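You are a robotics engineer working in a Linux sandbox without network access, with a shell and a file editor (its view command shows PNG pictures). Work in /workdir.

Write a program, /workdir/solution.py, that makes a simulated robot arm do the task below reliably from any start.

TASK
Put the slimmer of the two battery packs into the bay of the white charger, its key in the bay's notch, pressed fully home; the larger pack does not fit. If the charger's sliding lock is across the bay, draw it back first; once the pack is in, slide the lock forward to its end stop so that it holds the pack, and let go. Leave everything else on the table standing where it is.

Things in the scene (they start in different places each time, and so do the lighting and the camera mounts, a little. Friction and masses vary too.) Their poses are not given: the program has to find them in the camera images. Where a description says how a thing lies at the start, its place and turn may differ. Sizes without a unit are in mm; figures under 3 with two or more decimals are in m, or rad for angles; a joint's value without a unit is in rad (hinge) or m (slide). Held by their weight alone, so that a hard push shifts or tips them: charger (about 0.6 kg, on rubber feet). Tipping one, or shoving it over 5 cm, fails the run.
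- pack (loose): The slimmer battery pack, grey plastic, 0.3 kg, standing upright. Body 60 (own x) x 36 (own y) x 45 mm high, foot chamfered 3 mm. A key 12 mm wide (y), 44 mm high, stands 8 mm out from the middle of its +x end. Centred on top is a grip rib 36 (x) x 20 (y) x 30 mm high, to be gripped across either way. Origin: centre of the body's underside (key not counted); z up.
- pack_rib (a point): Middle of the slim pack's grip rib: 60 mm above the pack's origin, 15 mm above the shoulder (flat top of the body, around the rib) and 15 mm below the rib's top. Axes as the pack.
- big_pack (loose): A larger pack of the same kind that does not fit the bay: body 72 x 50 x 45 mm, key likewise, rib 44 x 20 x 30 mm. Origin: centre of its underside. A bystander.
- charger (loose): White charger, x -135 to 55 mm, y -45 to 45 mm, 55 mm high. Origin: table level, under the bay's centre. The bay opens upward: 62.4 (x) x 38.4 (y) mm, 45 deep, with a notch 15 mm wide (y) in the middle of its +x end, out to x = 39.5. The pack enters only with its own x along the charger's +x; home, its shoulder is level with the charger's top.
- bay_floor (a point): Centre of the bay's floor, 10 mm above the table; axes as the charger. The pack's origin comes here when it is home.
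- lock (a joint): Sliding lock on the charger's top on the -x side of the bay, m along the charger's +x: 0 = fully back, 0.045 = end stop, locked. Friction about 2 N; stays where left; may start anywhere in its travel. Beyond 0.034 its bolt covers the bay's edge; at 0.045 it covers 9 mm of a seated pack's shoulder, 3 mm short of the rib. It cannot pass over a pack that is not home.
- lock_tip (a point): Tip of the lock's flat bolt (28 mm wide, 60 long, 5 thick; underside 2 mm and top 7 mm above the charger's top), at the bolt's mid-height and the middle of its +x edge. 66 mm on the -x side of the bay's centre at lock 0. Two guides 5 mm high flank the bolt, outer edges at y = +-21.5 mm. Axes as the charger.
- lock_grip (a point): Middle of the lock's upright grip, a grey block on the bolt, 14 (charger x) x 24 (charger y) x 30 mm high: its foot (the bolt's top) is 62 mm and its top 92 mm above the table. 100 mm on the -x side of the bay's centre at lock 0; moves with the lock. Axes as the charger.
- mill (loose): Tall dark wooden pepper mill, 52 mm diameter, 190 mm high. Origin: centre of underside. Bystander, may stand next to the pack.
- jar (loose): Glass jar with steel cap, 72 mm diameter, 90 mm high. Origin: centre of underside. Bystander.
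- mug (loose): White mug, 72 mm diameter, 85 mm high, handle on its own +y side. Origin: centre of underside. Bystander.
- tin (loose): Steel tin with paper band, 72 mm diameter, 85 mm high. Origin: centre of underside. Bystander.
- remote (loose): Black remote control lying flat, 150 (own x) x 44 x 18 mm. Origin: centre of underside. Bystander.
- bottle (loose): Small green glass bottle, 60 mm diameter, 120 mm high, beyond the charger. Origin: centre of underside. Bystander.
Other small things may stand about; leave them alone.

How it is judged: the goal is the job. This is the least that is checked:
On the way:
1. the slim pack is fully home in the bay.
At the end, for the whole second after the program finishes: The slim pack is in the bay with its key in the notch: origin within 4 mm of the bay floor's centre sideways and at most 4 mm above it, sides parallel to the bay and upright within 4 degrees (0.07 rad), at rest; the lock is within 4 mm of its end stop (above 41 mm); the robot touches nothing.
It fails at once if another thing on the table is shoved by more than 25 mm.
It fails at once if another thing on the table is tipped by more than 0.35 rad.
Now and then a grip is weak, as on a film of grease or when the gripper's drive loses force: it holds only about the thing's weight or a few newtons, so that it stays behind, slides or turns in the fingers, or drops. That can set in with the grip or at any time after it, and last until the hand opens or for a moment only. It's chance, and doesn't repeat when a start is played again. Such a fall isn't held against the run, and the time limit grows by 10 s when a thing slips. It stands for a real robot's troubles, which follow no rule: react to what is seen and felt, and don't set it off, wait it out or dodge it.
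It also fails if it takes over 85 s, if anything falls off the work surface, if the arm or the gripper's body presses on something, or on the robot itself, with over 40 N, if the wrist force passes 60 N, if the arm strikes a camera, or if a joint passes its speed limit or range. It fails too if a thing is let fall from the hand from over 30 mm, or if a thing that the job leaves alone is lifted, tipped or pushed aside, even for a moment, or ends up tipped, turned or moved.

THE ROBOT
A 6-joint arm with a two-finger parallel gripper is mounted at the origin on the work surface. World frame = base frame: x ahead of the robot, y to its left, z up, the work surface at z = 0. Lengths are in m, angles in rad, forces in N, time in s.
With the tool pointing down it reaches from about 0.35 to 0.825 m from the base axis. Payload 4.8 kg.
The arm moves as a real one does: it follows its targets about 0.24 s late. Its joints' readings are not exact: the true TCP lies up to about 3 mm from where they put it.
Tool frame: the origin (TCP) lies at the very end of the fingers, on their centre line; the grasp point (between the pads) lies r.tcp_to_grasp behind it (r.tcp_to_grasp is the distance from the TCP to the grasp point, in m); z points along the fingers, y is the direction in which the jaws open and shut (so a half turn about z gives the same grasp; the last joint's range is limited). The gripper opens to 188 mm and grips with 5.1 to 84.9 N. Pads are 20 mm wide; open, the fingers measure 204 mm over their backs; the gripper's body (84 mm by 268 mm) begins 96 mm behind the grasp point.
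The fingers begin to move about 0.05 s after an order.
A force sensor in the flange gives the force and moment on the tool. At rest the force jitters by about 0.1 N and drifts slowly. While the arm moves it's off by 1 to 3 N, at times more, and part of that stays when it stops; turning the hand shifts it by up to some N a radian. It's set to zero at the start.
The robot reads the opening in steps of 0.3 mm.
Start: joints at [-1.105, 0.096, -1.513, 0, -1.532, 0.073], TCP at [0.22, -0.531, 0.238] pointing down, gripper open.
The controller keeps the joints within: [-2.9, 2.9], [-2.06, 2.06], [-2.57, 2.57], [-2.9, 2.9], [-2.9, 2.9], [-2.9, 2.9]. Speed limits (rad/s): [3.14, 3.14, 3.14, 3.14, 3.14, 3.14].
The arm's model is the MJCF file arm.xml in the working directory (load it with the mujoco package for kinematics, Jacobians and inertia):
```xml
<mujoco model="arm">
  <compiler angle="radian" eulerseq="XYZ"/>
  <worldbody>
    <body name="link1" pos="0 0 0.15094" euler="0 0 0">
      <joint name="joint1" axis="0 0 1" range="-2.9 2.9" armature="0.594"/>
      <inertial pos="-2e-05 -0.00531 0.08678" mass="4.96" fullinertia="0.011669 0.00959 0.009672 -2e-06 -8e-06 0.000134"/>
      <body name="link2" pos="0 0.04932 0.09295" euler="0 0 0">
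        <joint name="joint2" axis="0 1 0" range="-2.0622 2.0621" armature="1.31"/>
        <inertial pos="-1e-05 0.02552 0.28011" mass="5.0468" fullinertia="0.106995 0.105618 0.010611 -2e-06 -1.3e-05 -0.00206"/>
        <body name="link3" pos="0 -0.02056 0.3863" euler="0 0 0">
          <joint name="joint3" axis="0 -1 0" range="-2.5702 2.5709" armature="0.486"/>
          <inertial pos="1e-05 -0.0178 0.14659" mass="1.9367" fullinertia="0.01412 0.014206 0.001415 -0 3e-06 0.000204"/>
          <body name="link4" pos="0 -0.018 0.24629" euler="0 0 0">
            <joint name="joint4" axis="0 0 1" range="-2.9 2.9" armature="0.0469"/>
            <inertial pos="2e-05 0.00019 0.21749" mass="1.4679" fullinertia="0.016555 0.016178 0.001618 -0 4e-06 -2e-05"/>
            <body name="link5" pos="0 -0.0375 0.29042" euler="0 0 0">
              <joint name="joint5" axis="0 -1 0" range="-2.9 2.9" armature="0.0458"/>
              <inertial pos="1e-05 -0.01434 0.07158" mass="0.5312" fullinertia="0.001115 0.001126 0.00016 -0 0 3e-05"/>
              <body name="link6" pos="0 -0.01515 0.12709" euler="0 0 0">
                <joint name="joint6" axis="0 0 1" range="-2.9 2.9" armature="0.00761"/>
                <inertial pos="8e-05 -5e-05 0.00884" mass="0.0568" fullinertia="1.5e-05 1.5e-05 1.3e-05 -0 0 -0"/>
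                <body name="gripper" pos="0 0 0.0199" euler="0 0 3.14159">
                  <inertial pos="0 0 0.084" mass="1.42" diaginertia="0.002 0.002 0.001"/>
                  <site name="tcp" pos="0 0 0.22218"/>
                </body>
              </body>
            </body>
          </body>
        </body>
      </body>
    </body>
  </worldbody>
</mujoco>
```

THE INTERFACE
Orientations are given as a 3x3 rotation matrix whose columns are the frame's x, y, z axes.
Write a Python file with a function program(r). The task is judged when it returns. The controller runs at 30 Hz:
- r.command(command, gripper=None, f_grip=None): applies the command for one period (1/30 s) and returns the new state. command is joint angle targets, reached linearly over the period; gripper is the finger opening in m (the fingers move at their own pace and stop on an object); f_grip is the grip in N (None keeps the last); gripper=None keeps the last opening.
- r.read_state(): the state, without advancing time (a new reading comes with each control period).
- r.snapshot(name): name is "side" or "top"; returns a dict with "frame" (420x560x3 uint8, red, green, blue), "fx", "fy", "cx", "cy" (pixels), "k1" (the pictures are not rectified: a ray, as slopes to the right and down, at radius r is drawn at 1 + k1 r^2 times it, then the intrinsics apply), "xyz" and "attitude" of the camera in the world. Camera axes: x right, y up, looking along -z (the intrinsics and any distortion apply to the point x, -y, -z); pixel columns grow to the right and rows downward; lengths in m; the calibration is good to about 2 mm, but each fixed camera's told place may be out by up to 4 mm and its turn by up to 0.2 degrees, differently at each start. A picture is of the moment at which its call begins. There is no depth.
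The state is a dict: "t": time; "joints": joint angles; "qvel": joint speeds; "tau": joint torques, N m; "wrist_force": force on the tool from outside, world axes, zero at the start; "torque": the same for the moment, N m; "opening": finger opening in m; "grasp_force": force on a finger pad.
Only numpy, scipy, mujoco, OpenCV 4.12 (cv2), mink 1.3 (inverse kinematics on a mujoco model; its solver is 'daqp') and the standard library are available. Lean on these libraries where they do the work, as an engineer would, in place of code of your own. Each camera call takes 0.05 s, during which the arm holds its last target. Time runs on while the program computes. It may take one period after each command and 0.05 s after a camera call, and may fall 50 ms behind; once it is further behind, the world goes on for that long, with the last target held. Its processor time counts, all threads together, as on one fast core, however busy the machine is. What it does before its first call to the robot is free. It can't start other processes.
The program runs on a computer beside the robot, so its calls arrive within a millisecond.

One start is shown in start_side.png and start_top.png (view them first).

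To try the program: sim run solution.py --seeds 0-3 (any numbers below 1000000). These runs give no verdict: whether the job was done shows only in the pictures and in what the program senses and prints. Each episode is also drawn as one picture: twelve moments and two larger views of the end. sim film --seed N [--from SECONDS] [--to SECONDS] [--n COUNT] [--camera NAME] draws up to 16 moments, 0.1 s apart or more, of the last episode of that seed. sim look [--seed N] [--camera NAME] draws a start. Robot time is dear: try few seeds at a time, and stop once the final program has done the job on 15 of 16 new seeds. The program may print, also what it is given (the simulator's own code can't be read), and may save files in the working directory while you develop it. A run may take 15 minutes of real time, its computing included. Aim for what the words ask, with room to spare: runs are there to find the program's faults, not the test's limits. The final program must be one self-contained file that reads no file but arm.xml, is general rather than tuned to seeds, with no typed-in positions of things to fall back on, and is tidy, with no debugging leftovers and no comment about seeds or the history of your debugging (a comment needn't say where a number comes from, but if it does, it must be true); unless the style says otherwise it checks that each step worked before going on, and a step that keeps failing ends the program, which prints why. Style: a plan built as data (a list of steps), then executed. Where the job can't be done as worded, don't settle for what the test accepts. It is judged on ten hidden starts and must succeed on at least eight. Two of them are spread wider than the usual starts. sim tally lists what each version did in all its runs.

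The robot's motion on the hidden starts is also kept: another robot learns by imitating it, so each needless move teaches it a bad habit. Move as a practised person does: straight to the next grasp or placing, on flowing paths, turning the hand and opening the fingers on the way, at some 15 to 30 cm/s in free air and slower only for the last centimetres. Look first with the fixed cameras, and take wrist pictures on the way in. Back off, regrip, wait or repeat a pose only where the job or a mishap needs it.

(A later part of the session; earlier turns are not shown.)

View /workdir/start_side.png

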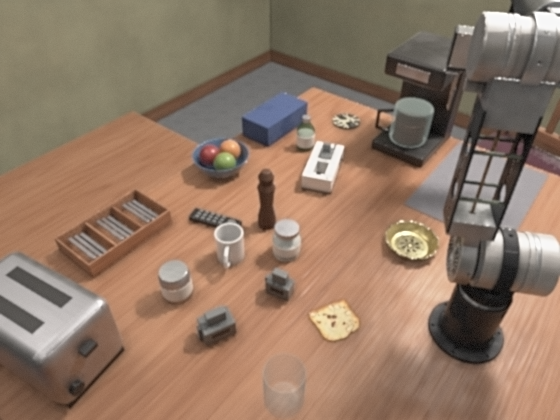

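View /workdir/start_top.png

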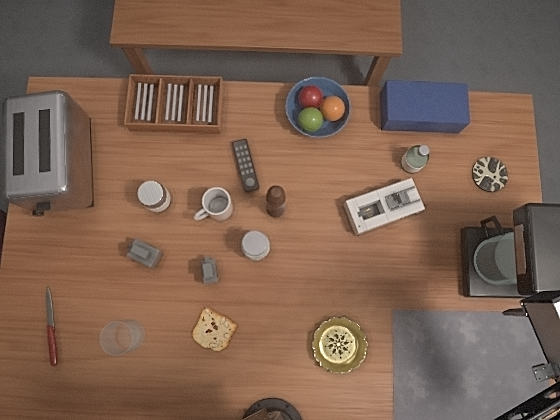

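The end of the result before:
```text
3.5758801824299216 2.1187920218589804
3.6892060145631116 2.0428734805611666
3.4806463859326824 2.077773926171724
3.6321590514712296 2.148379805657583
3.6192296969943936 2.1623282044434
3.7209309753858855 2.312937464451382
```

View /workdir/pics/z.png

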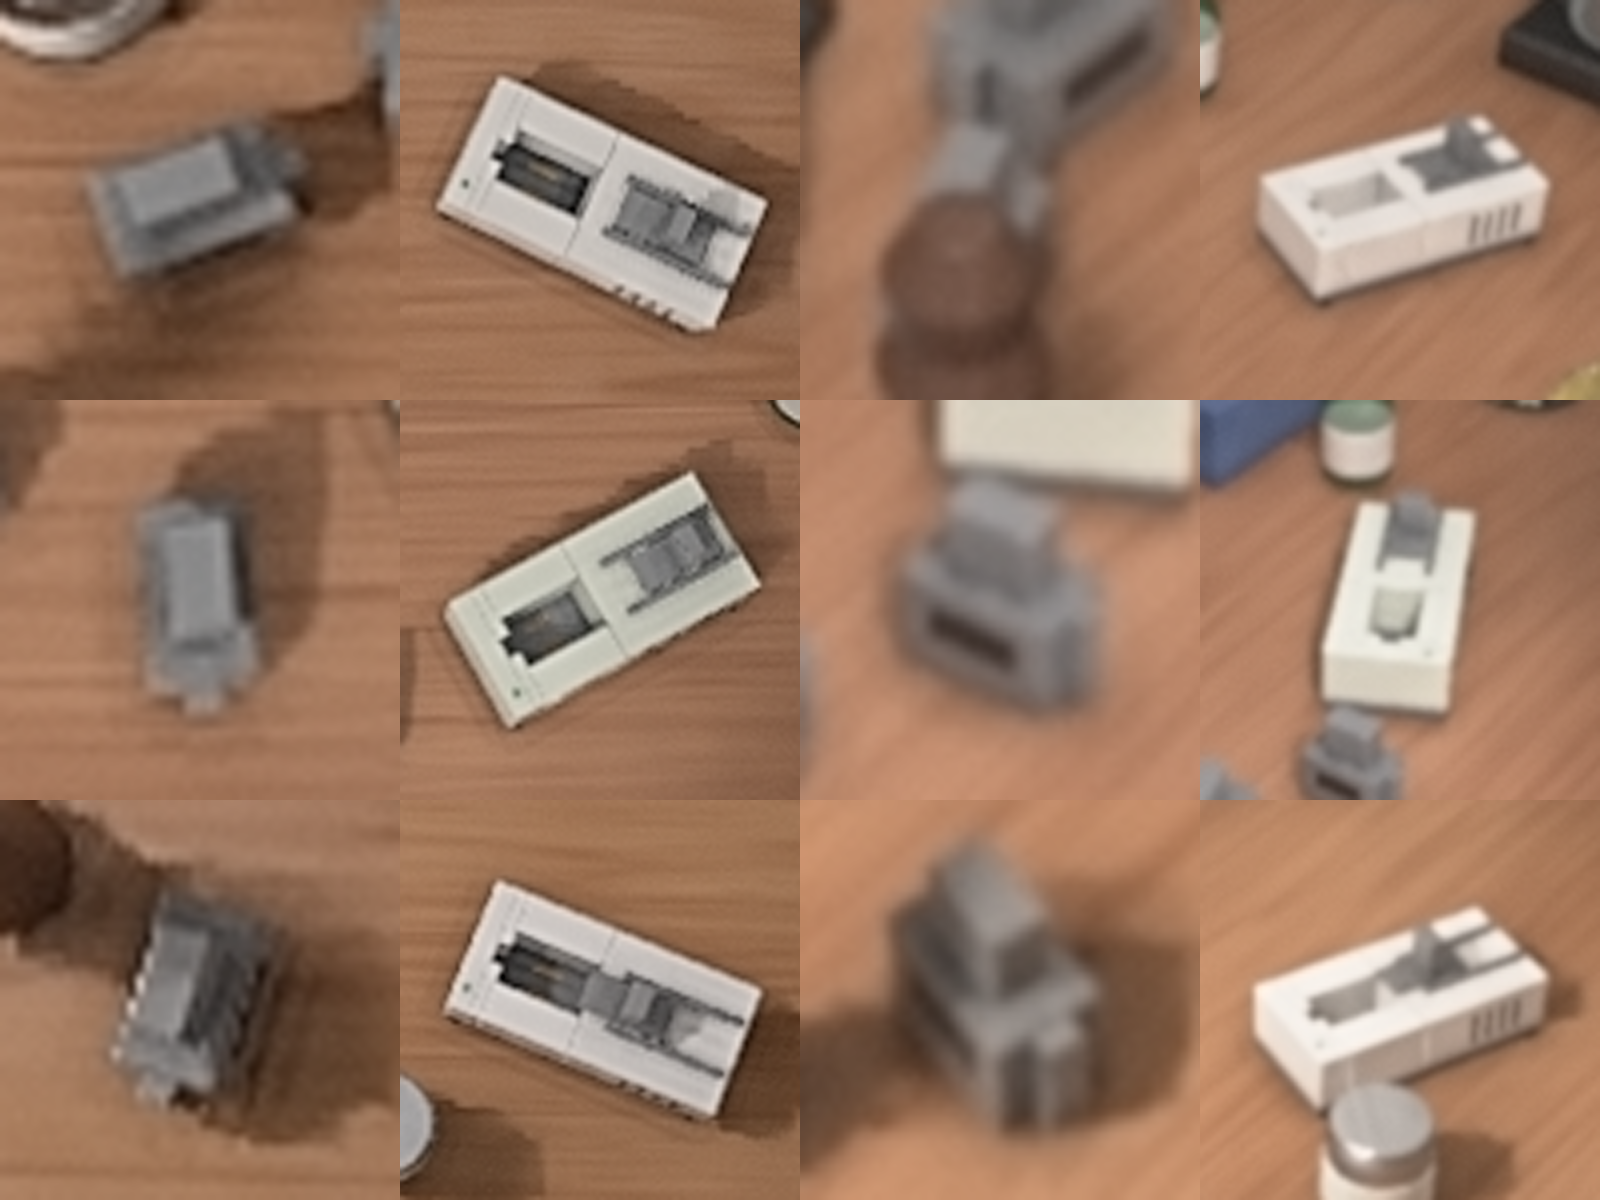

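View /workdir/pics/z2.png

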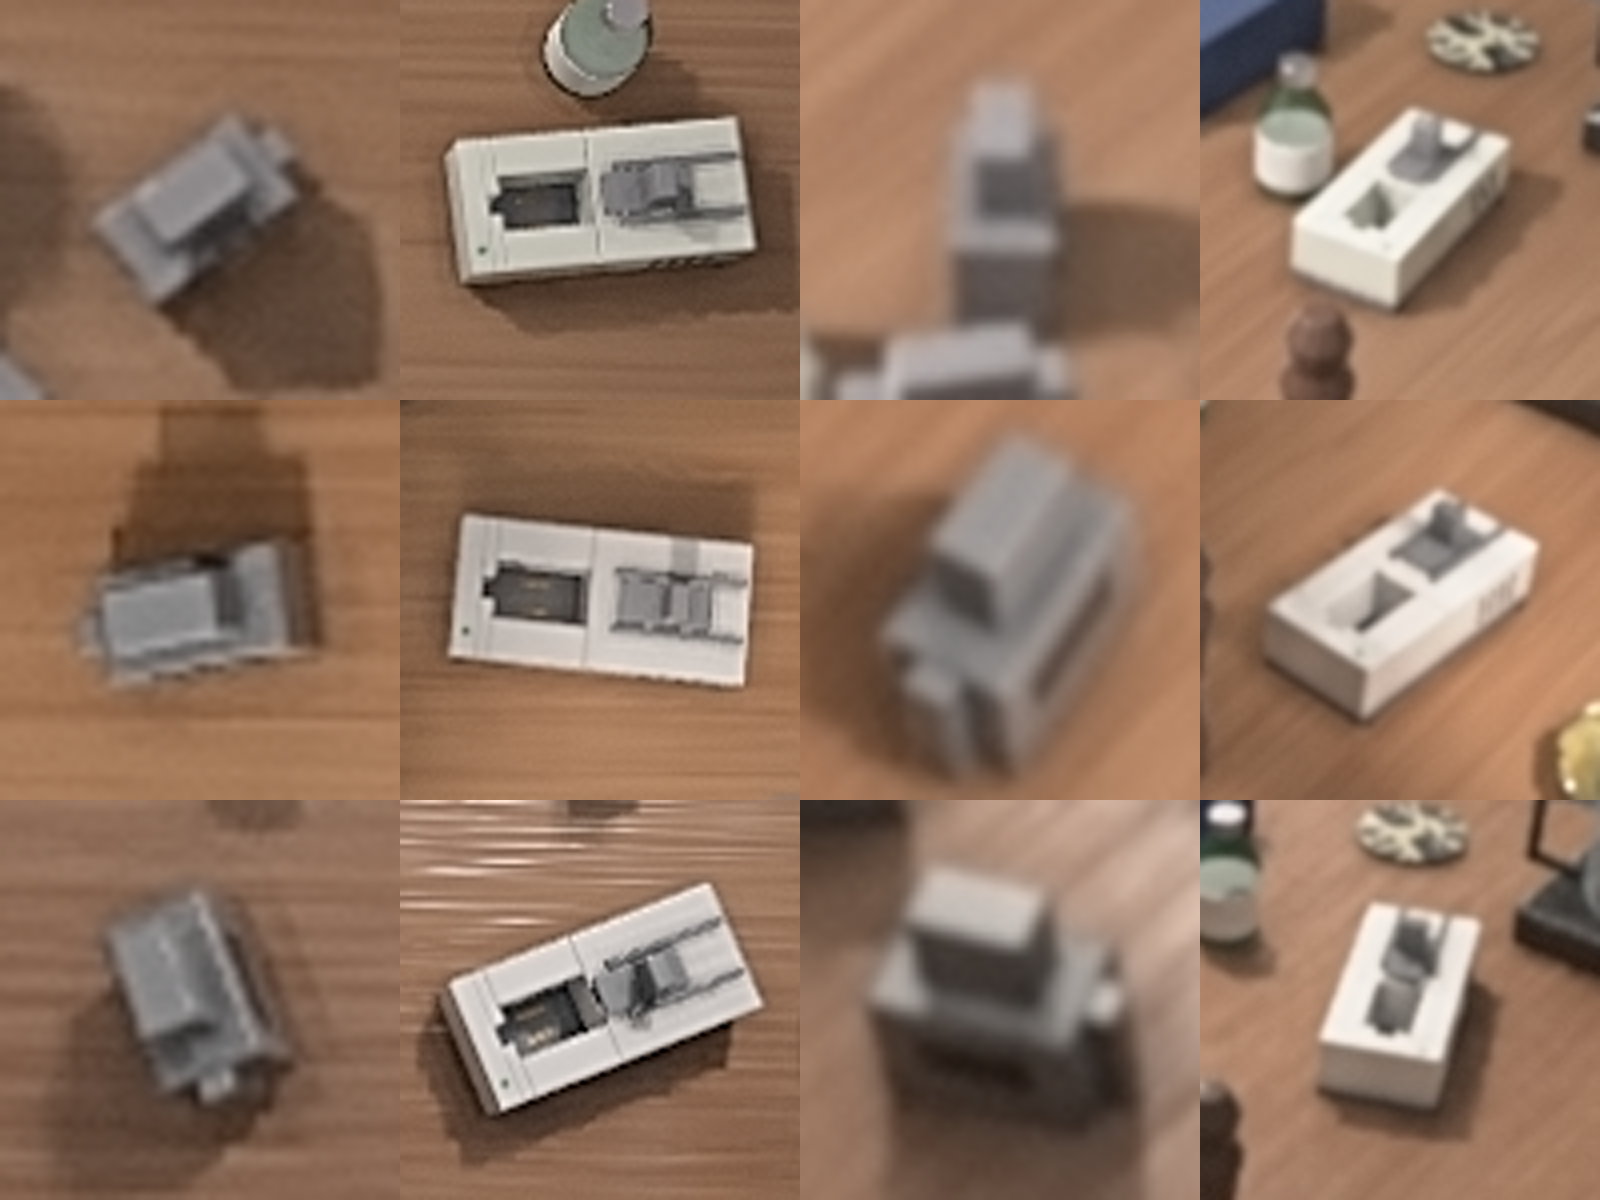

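```bash
cd /workdir; cat > dev/chroma.py <<'E'
import pickle,cv2,numpy as np
rows=[]
for s in (2,7,13,14):
    d=pickle.load(open(f'data/s{s}.pkl','rb'))
    row=[]
    for n,(u,v) in (('top',(90,110)),('side',(120,130))):
        im=d[n][0]['frame'].astype(np.float32)[v:v+260,u:u+330]+1
        sat=(im[...,0]-im[...,2])/im.sum(2)
        row.append(np.clip(sat*600+40,0,255))
        row.append(im[...,1])
    rows.append(np.hstack(row))
cv2.imwrite('pics/z.png',cv2.resize(np.vstack(rows).astype(np.uint8),None,fx=1.4,fy=1.4))
d=pickle.load(open('data/s3.pkl','rb'))
np.set_printoptions(linewidth=200)
print(d['top'][0]['frame'][200,355:372].T);print(d['top'][0]['frame'][196:222,273].T);print(d['side'][0]['frame'][238,250:278].T)
for s,(u,v) in {0:(184,253),1:(196,187),2:(134,236),3:(282,244),4:(164,238),6:(270,235),14:(275,230),15:(288,238)}.items():
    f=pickle.load(open(f'data/s{s}.pkl','rb'))['top'][0]['frame']; print(s,f[v-3:v+4,u-3:u+4].mean((0,1)).round(),np.median(f[150:300,100:400],(0,1)))
E
python dev/chroma.py
```

View /workdir/pics/z.png

```text
[[144 139 131 131 135 124 112 102 168 180 162 205 205 201 199 208 212]
 [108 104  97  97 102  94  86  80 151 167 152 198 200 197 196 205 210]
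 [ 84  80  73  74  79  73  67  64 137 154 140 187 189 187 187 197 202]]
[[149 144 139 126 120 127 143 152 146 143 140 142 146 151 148  99  52  49  55  73  89  71  47  59  70  70]
 [113 110 108 100  98 111 132 144 140 139 136 138 142 147 144  95  48  44  50  68  82  63  36  45  54  52]
 [ 89  88  87  83  85 103 128 143 141 140 138 140 144 148 145  96  48  44  50  67  80  59  30  37  43  40]]
[[185 186 183 181 174 171 169 169 167 161 160 157 154 154 158 158 154 158 159 157 133 111  99  97 102 108 106 108]
 [141 142 139 138 133 135 138 144 149 148 152 150 149 148 152 152 148 152 152 149 123  97  82  77  79  84  81  83]
 [111 112 110 111 107 111 119 130 140 144 150 149 149 149 153 152 148 152 151 146 119  90  71  64  65  69  65  66]]
0 [79. 56. 45.] [160. 117.  88.]
1 [96. 71. 60.] [161. 117.  90.]
2 [69. 48. 38.] [156. 115.  85.]
3 [112.  86.  75.] [146. 112.  88.]
4 [114.  84.  70.] [149. 111.  86.]
6 [100.  77.  64.] [150. 111.  81.]
14 [96. 75. 64.] [144. 109.  87.]
15 [77. 55. 44.] [148. 110.  86.]
```

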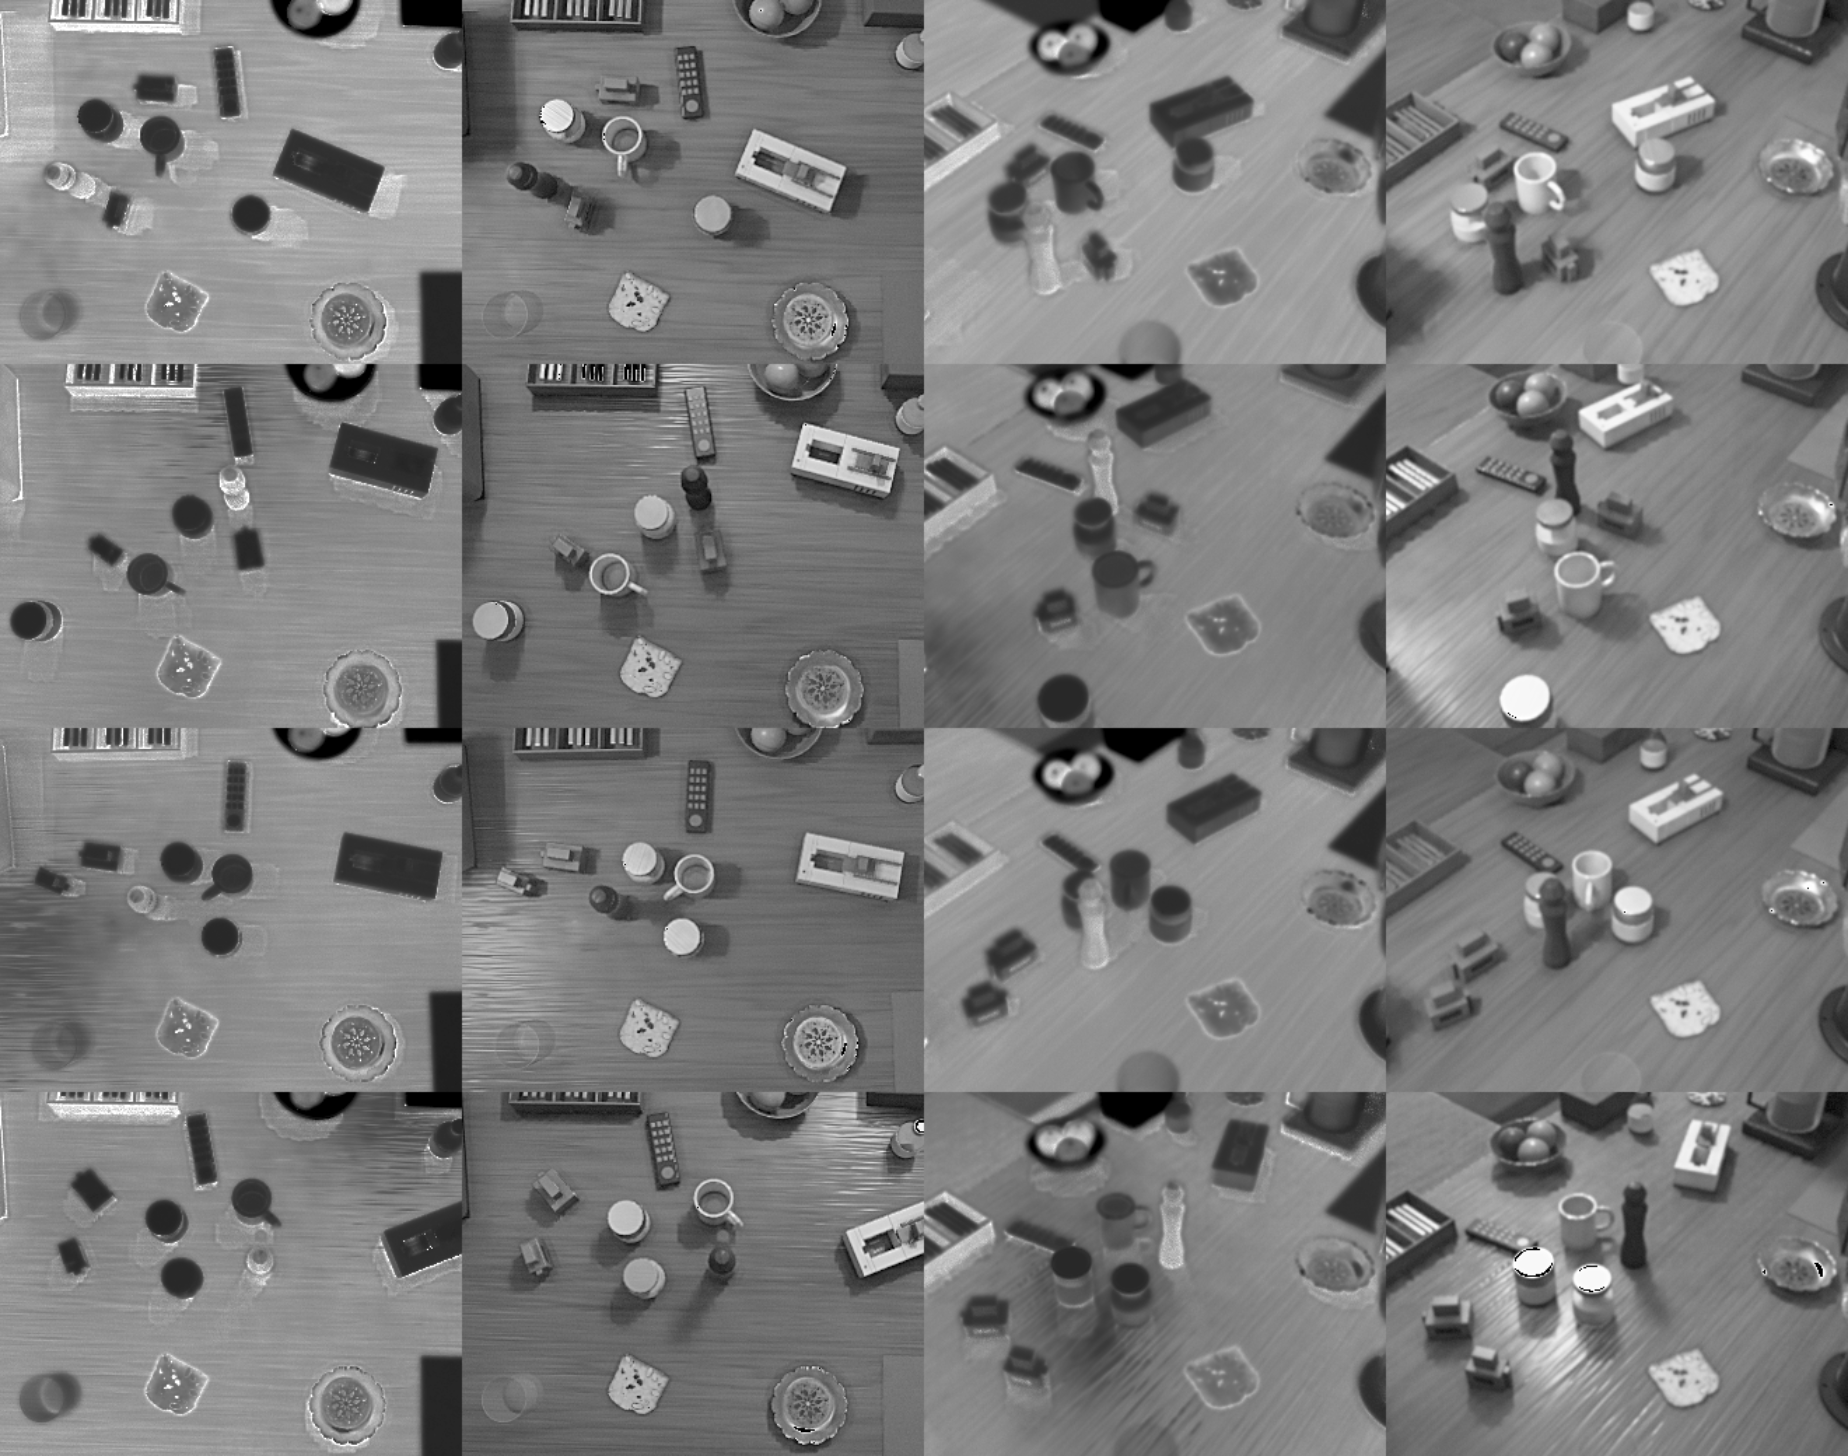

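```bash
cd /workdir; cat > dev/vision.py <<'E'
import cv2
import numpy as np
from scipy.spatial.transform import Rotation

cv2.setNumThreads(1)

# ---------------------------------------------------------------- the things (m)
PACK_HEIGHT, RIB_TOP = 0.045, 0.075
CHARGER_TOP, BAY_FLOOR = 0.055, 0.010
LOCK_TRAVEL, GRIP_X, GRIP_HALF, GRIP_TOP = 0.045, -0.100, 0.007, 0.092
MILL_RADIUS, MILL_HEIGHT = 0.026, 0.190


def rot_z(angle):
    c, s = np.cos(angle), np.sin(angle)
    return np.array([[c, -s, 0], [s, c, 0], [0, 0, 1]])


def wrap(angle):
    return (angle + np.pi) % (2 * np.pi) - np.pi


def rectangle(x0, x1, y0, y1):
    return np.array([[x0, y0], [x1, y0], [x1, y1], [x0, y1]])


def keyed(hx, hy, key_x, key_hy):
    """Outline of a rectangle with a tab on its +x end, counter-clockwise."""
    return np.array([[-hx, -hy], [hx, -hy], [hx, -key_hy], [key_x, -key_hy],
                     [key_x, key_hy], [hx, key_hy], [hx, hy], [-hx, hy]])


def at_height(outline, z):
    return np.column_stack([outline, np.full(len(outline), z)])


class Shape:
    """Flat faces, each of one unknown colour, drawn layer by layer."""

    def __init__(self):
        self.faces, self.normals, self.layers, self.sliding = [], [], [], []
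        self.layer = 0

    def add(self, points, normal, sliding=False):
        self.faces.append(np.asarray(points, float))
        self.normals.append(normal)
        self.layers.append(self.layer)
        self.sliding.append(sliding)

    def walls(self, outline, z0, z1, sliding=False):
        self.layer += 1
        for a, b in zip(outline, np.roll(outline, -1, 0)):
            self.add([[*a, z0], [*b, z0], [*b, z1], [*a, z1]], [b[1] - a[1], a[0] - b[0], 0], sliding)

    def lid(self, outline, z, sliding=False):
        self.layer += 1
        self.add(at_height(outline, z), [0, 0, 1], sliding)

    def prism(self, outline, z0, z1, sliding=False):
        self.walls(outline, z0, z1, sliding)
        self.lid(outline, z1, sliding)

    def finish(self):
        sizes = [len(f) for f in self.faces]
        self.points = np.vstack(self.faces)
        self.ends = np.cumsum(sizes)
        self.starts = self.ends - sizes
        self.centres = np.array([f.mean(0) for f in self.faces])
        self.normals = np.array(self.normals, float)
        self.slide = np.outer(np.repeat(self.sliding, sizes), [1, 0, 0])
        return self


def pack_shape(hx, hy, rib_hx):
    shape = Shape()
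    shape.prism(keyed(hx, hy, hx + 0.008, 0.006), 0.001, PACK_HEIGHT)
    shape.prism(rectangle(-rib_hx, rib_hx, -0.010, 0.010), PACK_HEIGHT, RIB_TOP)
    return shape.finish()


def charger_shape():
    body, bay = rectangle(-0.135, 0.055, -0.045, 0.045), keyed(0.0312, 0.0192, 0.0395, 0.0075)
    shape = Shape()
    shape.lid(bay, BAY_FLOOR)
    shape.walls(bay[::-1], BAY_FLOOR, CHARGER_TOP)
    shape.walls(body, 0.003, CHARGER_TOP)
    shape.lid(np.vstack([body, body[:1], bay, bay[:1]]), CHARGER_TOP)
    for y in (-0.0215, 0.0150):
        shape.prism(rectangle(-0.131, -0.048, y, y + 0.0065), CHARGER_TOP, 0.060)
    shape.prism(rectangle(-0.126, -0.066, -0.014, 0.014), 0.057, 0.062, sliding=True)
    shape.prism(rectangle(GRIP_X - GRIP_HALF, GRIP_X + GRIP_HALF, -0.012, 0.012), 0.062, GRIP_TOP, sliding=True)
    return shape.finish()


SLIM, BIG, CHARGER = pack_shape(0.030, 0.018, 0.018), pack_shape(0.036, 0.025, 0.022), charger_shape()


# ---------------------------------------------------------------- seeing
class View:
    """One picture with its calibration. Channels: brightness, and departure from the wood's hue."""
    BLUR = {"top": 0.55, "side": 1.0}

    def __init__(self, name, shot):
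        self.shot, self.blur = shot, self.BLUR[name]
        self.eye, self.attitude = np.array(shot["xyz"]), np.array(shot["attitude"])
        red, green, blue = cv2.split(shot["frame"].astype(np.float32))
        self.bright = (red + green + blue) / 3 + 1
        warmth = (red - blue) / self.bright
        wood = np.median(warmth[140:330:4, 100:420:4])
        self.grey = 1 - warmth / wood
        self.image = cv2.merge([self.bright, 1.2 * self.grey * self.bright])
        self.level = np.median(self.bright[140:330:4, 100:420:4])
        self.red = (red - green) / self.bright

    def project(self, points):
        s, local = self.shot, (points - self.eye) @ self.attitude
        slope = local[..., :2] / local[..., 2:] * [-1, 1]
        slope = slope * (1 + s["k1"] * (slope ** 2).sum(-1, keepdims=True))
        return slope * [s["fx"], s["fy"]] + [s["cx"], s["cy"]]

    def sample(self, channel, points):
        """The channel's values at a 2-D array of world points."""
        return cv2.remap(channel, self.project(points).astype(np.float32), None, cv2.INTER_LINEAR)


class Patch:
    """The part of a view around one thing, compared with drawings of that thing."""
    FINE, NOISE = 4, 10.0

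    def __init__(self, view, points, margin=6):
        pixels = view.project(points)
        self.view = view
        self.corner = np.clip(np.floor(pixels.min(0)).astype(int) - margin, 0, [550, 410])
        u1, v1 = np.maximum(np.ceil(pixels.max(0)).astype(int) + margin, self.corner + 8)
        self.window = np.s_[self.corner[1]:v1, self.corner[0]:u1]
        self.image = view.image[self.window]
        self.size = self.image.shape[:2]

    def labels(self, shape, pose):
        """Finely drawn face numbers, 0 for background. pose = x, y, z, yaw, slide."""
        turn = rot_z(pose[3])
        pixels = self.view.project((shape.points + pose[4] * shape.slide) @ turn.T + pose[:3])
        fine = np.round(((pixels - self.corner + 0.5) * self.FINE - 0.5) * 16).astype(np.int32)
        to_eye = (self.view.eye - pose[:3]) @ turn - shape.centres
        facing = (to_eye * shape.normals).sum(1) > 0
        canvas = np.zeros((self.size[0] * self.FINE, self.size[1] * self.FINE), np.uint8)
        for i in np.lexsort((-np.linalg.norm(to_eye, axis=1), shape.layers)):
            if facing[i]:
                cv2.fillPoly(canvas, [fine[shape.starts[i]:shape.ends[i]]], int(i) + 1, shift=4)
        return canvas

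    def coarse(self, fine):
        return cv2.GaussianBlur(cv2.resize(fine, self.size[::-1], interpolation=cv2.INTER_AREA), (0, 0), self.view.blur)

    def background(self, outside):
        free = (outside > 0.93).astype(np.float32)
        spread = lambda c, s: cv2.GaussianBlur(c * free, (0, 0), s) / (cv2.GaussianBlur(free, (0, 0), s) + 1e-6)
        return np.dstack([spread(self.image[..., 0], 2.0), spread(self.image[..., 1], 3.0)])

    def compare(self, shape, pose):
        """Colour the faces to suit the picture; keep the residual and return the mismatch."""
        labels = self.labels(shape, pose)
        seen = np.flatnonzero(np.bincount(labels.ravel())[1:]) + 1
        self.cover = np.stack([self.coarse((labels == i).view(np.uint8) * 255).ravel() for i in seen], 1) / 255
        outside = 1 - self.cover.sum(1).reshape(self.size)
        self.behind = self.background(outside)
        target = (self.image - outside[..., None] * self.behind).reshape(-1, 2)
        inside = self.cover.sum(1)
        mean = inside @ target / (inside @ inside + 1e-6)
        self.weight = np.ones(len(target))
        for _ in range(2):
            weighted = self.cover.T * self.weight
            colours = np.linalg.solve(weighted @ self.cover + 0.1 * np.eye(len(seen)), weighted @ target + 0.1 * mean)
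            self.residual = target - self.cover @ colours
            spread = 1 + (self.residual ** 2).sum(1) / self.NOISE ** 2 / 4
            self.weight = 1 / spread
        self.palette = np.tile(np.append(mean, 0).astype(np.float32), (256, 1))
        self.palette[0], self.palette[seen, :2] = (0, 0, 1), colours
        self.colour = mean
        return np.log(spread).sum()

    def draw(self, shape, pose):
        drawn = self.coarse(self.palette.take(self.labels(shape, pose), 0))
        return (drawn[..., :2] + drawn[..., 2:] * self.behind).reshape(-1, 2)

    def normal_equations(self, shape, pose, steps):
        slopes = np.stack([self.draw(shape, pose + d) - self.draw(shape, pose - d) for d in steps], -1) / 2
        weighted = self.cover.T * self.weight
        flat = slopes.reshape(len(slopes), -1)
        flat = flat - self.cover @ np.linalg.solve(weighted @ self.cover + 0.1 * np.eye(len(weighted)), weighted @ flat)
        jacobian = flat.reshape(-1, len(steps))
        weighted = jacobian.T * np.repeat(self.weight, 2)
        return weighted @ jacobian, weighted @ self.residual.ravel()


def placed(shape, pose):
    return (shape.points + pose[4] * shape.slide) @ rot_z(pose[3]).T + pose[:3]


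X, Y, Z, YAW, SLIDE = np.diag([0.001, 0.001, 0.001, 0.03, 0.001])


def refine(patch, shape, pose, steps, rounds=6):
    """Gauss-Newton fit of the pose along the given steps; returns pose and mismatch."""
    steps = np.array(steps)
    best = pose, patch.compare(shape, pose)
    for _ in range(rounds):
        hessian, gradient = patch.normal_equations(shape, pose, steps)
        move = np.clip(1.4 * np.linalg.solve(hessian + 10 * np.eye(len(steps)), gradient), -2.5, 2.5)
        pose = pose + move @ steps
        best = min(best, (pose, patch.compare(shape, pose)), key=lambda b: b[1])
        if np.abs(move).max() < 0.1:
            break
    return best


CELL = 0.004
GRID = np.stack(np.meshgrid(np.arange(0.15, 0.92, CELL), np.arange(-0.6, 0.6, CELL), indexing="ij"), -1)


def plane(z):
    return np.dstack([GRID, np.full(GRID.shape[:2], z)])


def rectangle_matches(evidence, hx, hy, border, count, turns):
    """Best places and turns (up to a half turn) of a rectangle that stands out in a plan view."""
    reach = int(np.hypot(hx + border, hy + border) / CELL)
    x, y = np.mgrid[-reach:reach + 1, -reach:reach + 1] * CELL
    angles, scores = np.arange(turns) * np.pi / turns, []
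    for a in angles:
        out = np.maximum(abs(x * np.cos(a) + y * np.sin(a)) - hx, abs(y * np.cos(a) - x * np.sin(a)) - hy)
        inner, ring = out < 0, (out > 0) & (out < border)
        scores.append(cv2.filter2D(evidence, -1, (inner / inner.sum() - ring / ring.sum()).astype(np.float32)))
    score, turn = np.max(scores, 0), np.argmax(scores, 0)
    found = []
    for _ in range(count):
        cell = np.unravel_index(score.argmax(), score.shape)
        found.append((GRID[cell], angles[turn[cell]], score[cell]))
        score[np.linalg.norm(GRID - GRID[cell], axis=-1) < 0.045] = -1
    return found


def read_lock(patches, poses):
    values = np.arange(0, LOCK_TRAVEL + 1e-6, 0.005)
    costs = [sum(p.compare(CHARGER, np.append(q[:4], v)) for p, q in zip(patches, poses)) for v in values]
    return values[np.argmin(costs)]


def find_charger(top, side):
    white = np.clip(2 * top.grey - 0.6, 0, 1) * np.clip(top.bright / top.level - 0.6, 0, 0.8) / 0.8
    (centre, yaw, score), = rectangle_matches(top.sample(white, plane(CHARGER_TOP)), 0.095, 0.045, 0.015, 1, 30)
    guesses = [np.array([*(centre + 0.040 * rot_z(a)[:2, 0]), 0, a, 0.02]) for a in (yaw, yaw + np.pi)]
    patch = Patch(top, placed(CHARGER, guesses[0]))
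    pose, _ = min((refine(patch, CHARGER, g, [X, Y, YAW / 3], 2) for g in guesses), key=lambda f: f[1])
    pose[4] = read_lock([patch], [pose])
    pose, c1 = refine(patch, CHARGER, pose, [X, Y, YAW / 3, SLIDE])
    p2 = Patch(side, placed(CHARGER, pose))
    pose2, c2 = refine(p2, CHARGER, pose, [X, Y, YAW / 3, SLIDE], 10)
    return pose, pose2, score, patch, p2
E
cat > dev/t1.py <<'E'
import sys,pickle,time; sys.path.insert(0,'dev')
from vision import *
np.set_printoptions(precision=1,suppress=True,linewidth=200)
def show(p,shape,pose,S=300):
    p.compare(shape,pose); d=p.draw(shape,pose).reshape(*p.size,2)
    f=lambda a:cv2.resize(np.clip(a,0,255).astype(np.uint8),(S,S),interpolation=cv2.INTER_CUBIC)
    return np.hstack([f(p.image[...,0]),f(d[...,0]),f(128+2*(p.image-d)[...,0])])
def load(s):
    d=pickle.load(open(f'data/s{s}.pkl','rb')); return View('top',d['top'][0]),View('side',d['side'][0])
if __name__=='__main__':
  rows=[]
  for s in range(16):
    t=time.process_time()
    top,side=load(s)
    a,b,sc,p,q=find_charger(top,side)
    k=[1e3,1e3,1e3,57.3,1e3]
    print(s,a*k,(b-a)*k,round(sc,2),round(time.process_time()-t,2))
    rows.append(np.hstack([show(p,CHARGER,a),show(q,CHARGER,b)]))
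  cv2.imwrite('pics/z.png',np.vstack(rows[:5]))
E
OMP_NUM_THREADS=1 python dev/t1.py
```

View /workdir/pics/z.png

```text
0 [ 490.6 -218.4    0.    64.    15.4] [-8.3  4.5  0.   0.4  1.6] 0.61 0.35
1 [ 549.9 -170.7    0.   117.4   -1.5] [ 1.9 -8.3  0.   0.2  5.6] 0.66 0.32
2 [519.2 -89.8   0.   68.2  29.5] [ 1.   4.4  0.  -0.3  7.3] 0.64 0.33
3 [ 575.8 -264.2    0.    96.3   27.8] [ 1.8 -3.1  0.  -0.2  3. ] 0.64 0.29
4 [482.3 -79.5   0.   67.5  34.8] [1.  5.1 0.  0.5 1.7] 0.69 0.35
5 [ 574.8 -207.9    0.    79.1   27.5] [ 2.4 -1.8  0.   0.2  5.2] 0.59 0.3
6 [ 443.1 -154.     0.    84.7   16. ] [ 2.7 -0.4  0.  -0.5  2.2] 0.73 0.31
7 [ 658.8 -166.2    0.    76.1    5.7] [3.6 1.5 0.  0.2 1.3] 0.64 0.31
8 [ 577.7 -221.7    0.   108.    32.3] [-1.5 -3.9  0.   0.2  0.4] 0.7 0.29
9 [ 527.  -150.3    0.   107.4    4.8] [-6.4  8.1  0.   0.2 16.6] 0.65 0.32
10 [ 667.  -226.2    0.    71.3   15.1] [-2.6  9.3  0.   0.4  1. ] 0.55 0.3
11 [ 480.8 -224.3    0.    64.8    9.6] [ 7.9 -1.6  0.  -0.8  1.6] 0.66 0.3
12 [ 637.8 -176.7    0.    72.8   28.9] [3.2 0.8 0.  0.7 1.9] 0.7 0.32
13 [ 561.1 -192.1    0.    78.    32.4] [-5.7  0.8  0.   0.2 10.1] 0.67 0.31
14 [ 519.8 -296.1    0.   112.4   33.6] [ 4.2 -3.7  0.   0.1  3.2] 0.7 0.33
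15 [ 660.1 -160.2    0.    65.5   19.7] [-4.5  1.1  0.   0.6  0.5] 0.73 0.3
```

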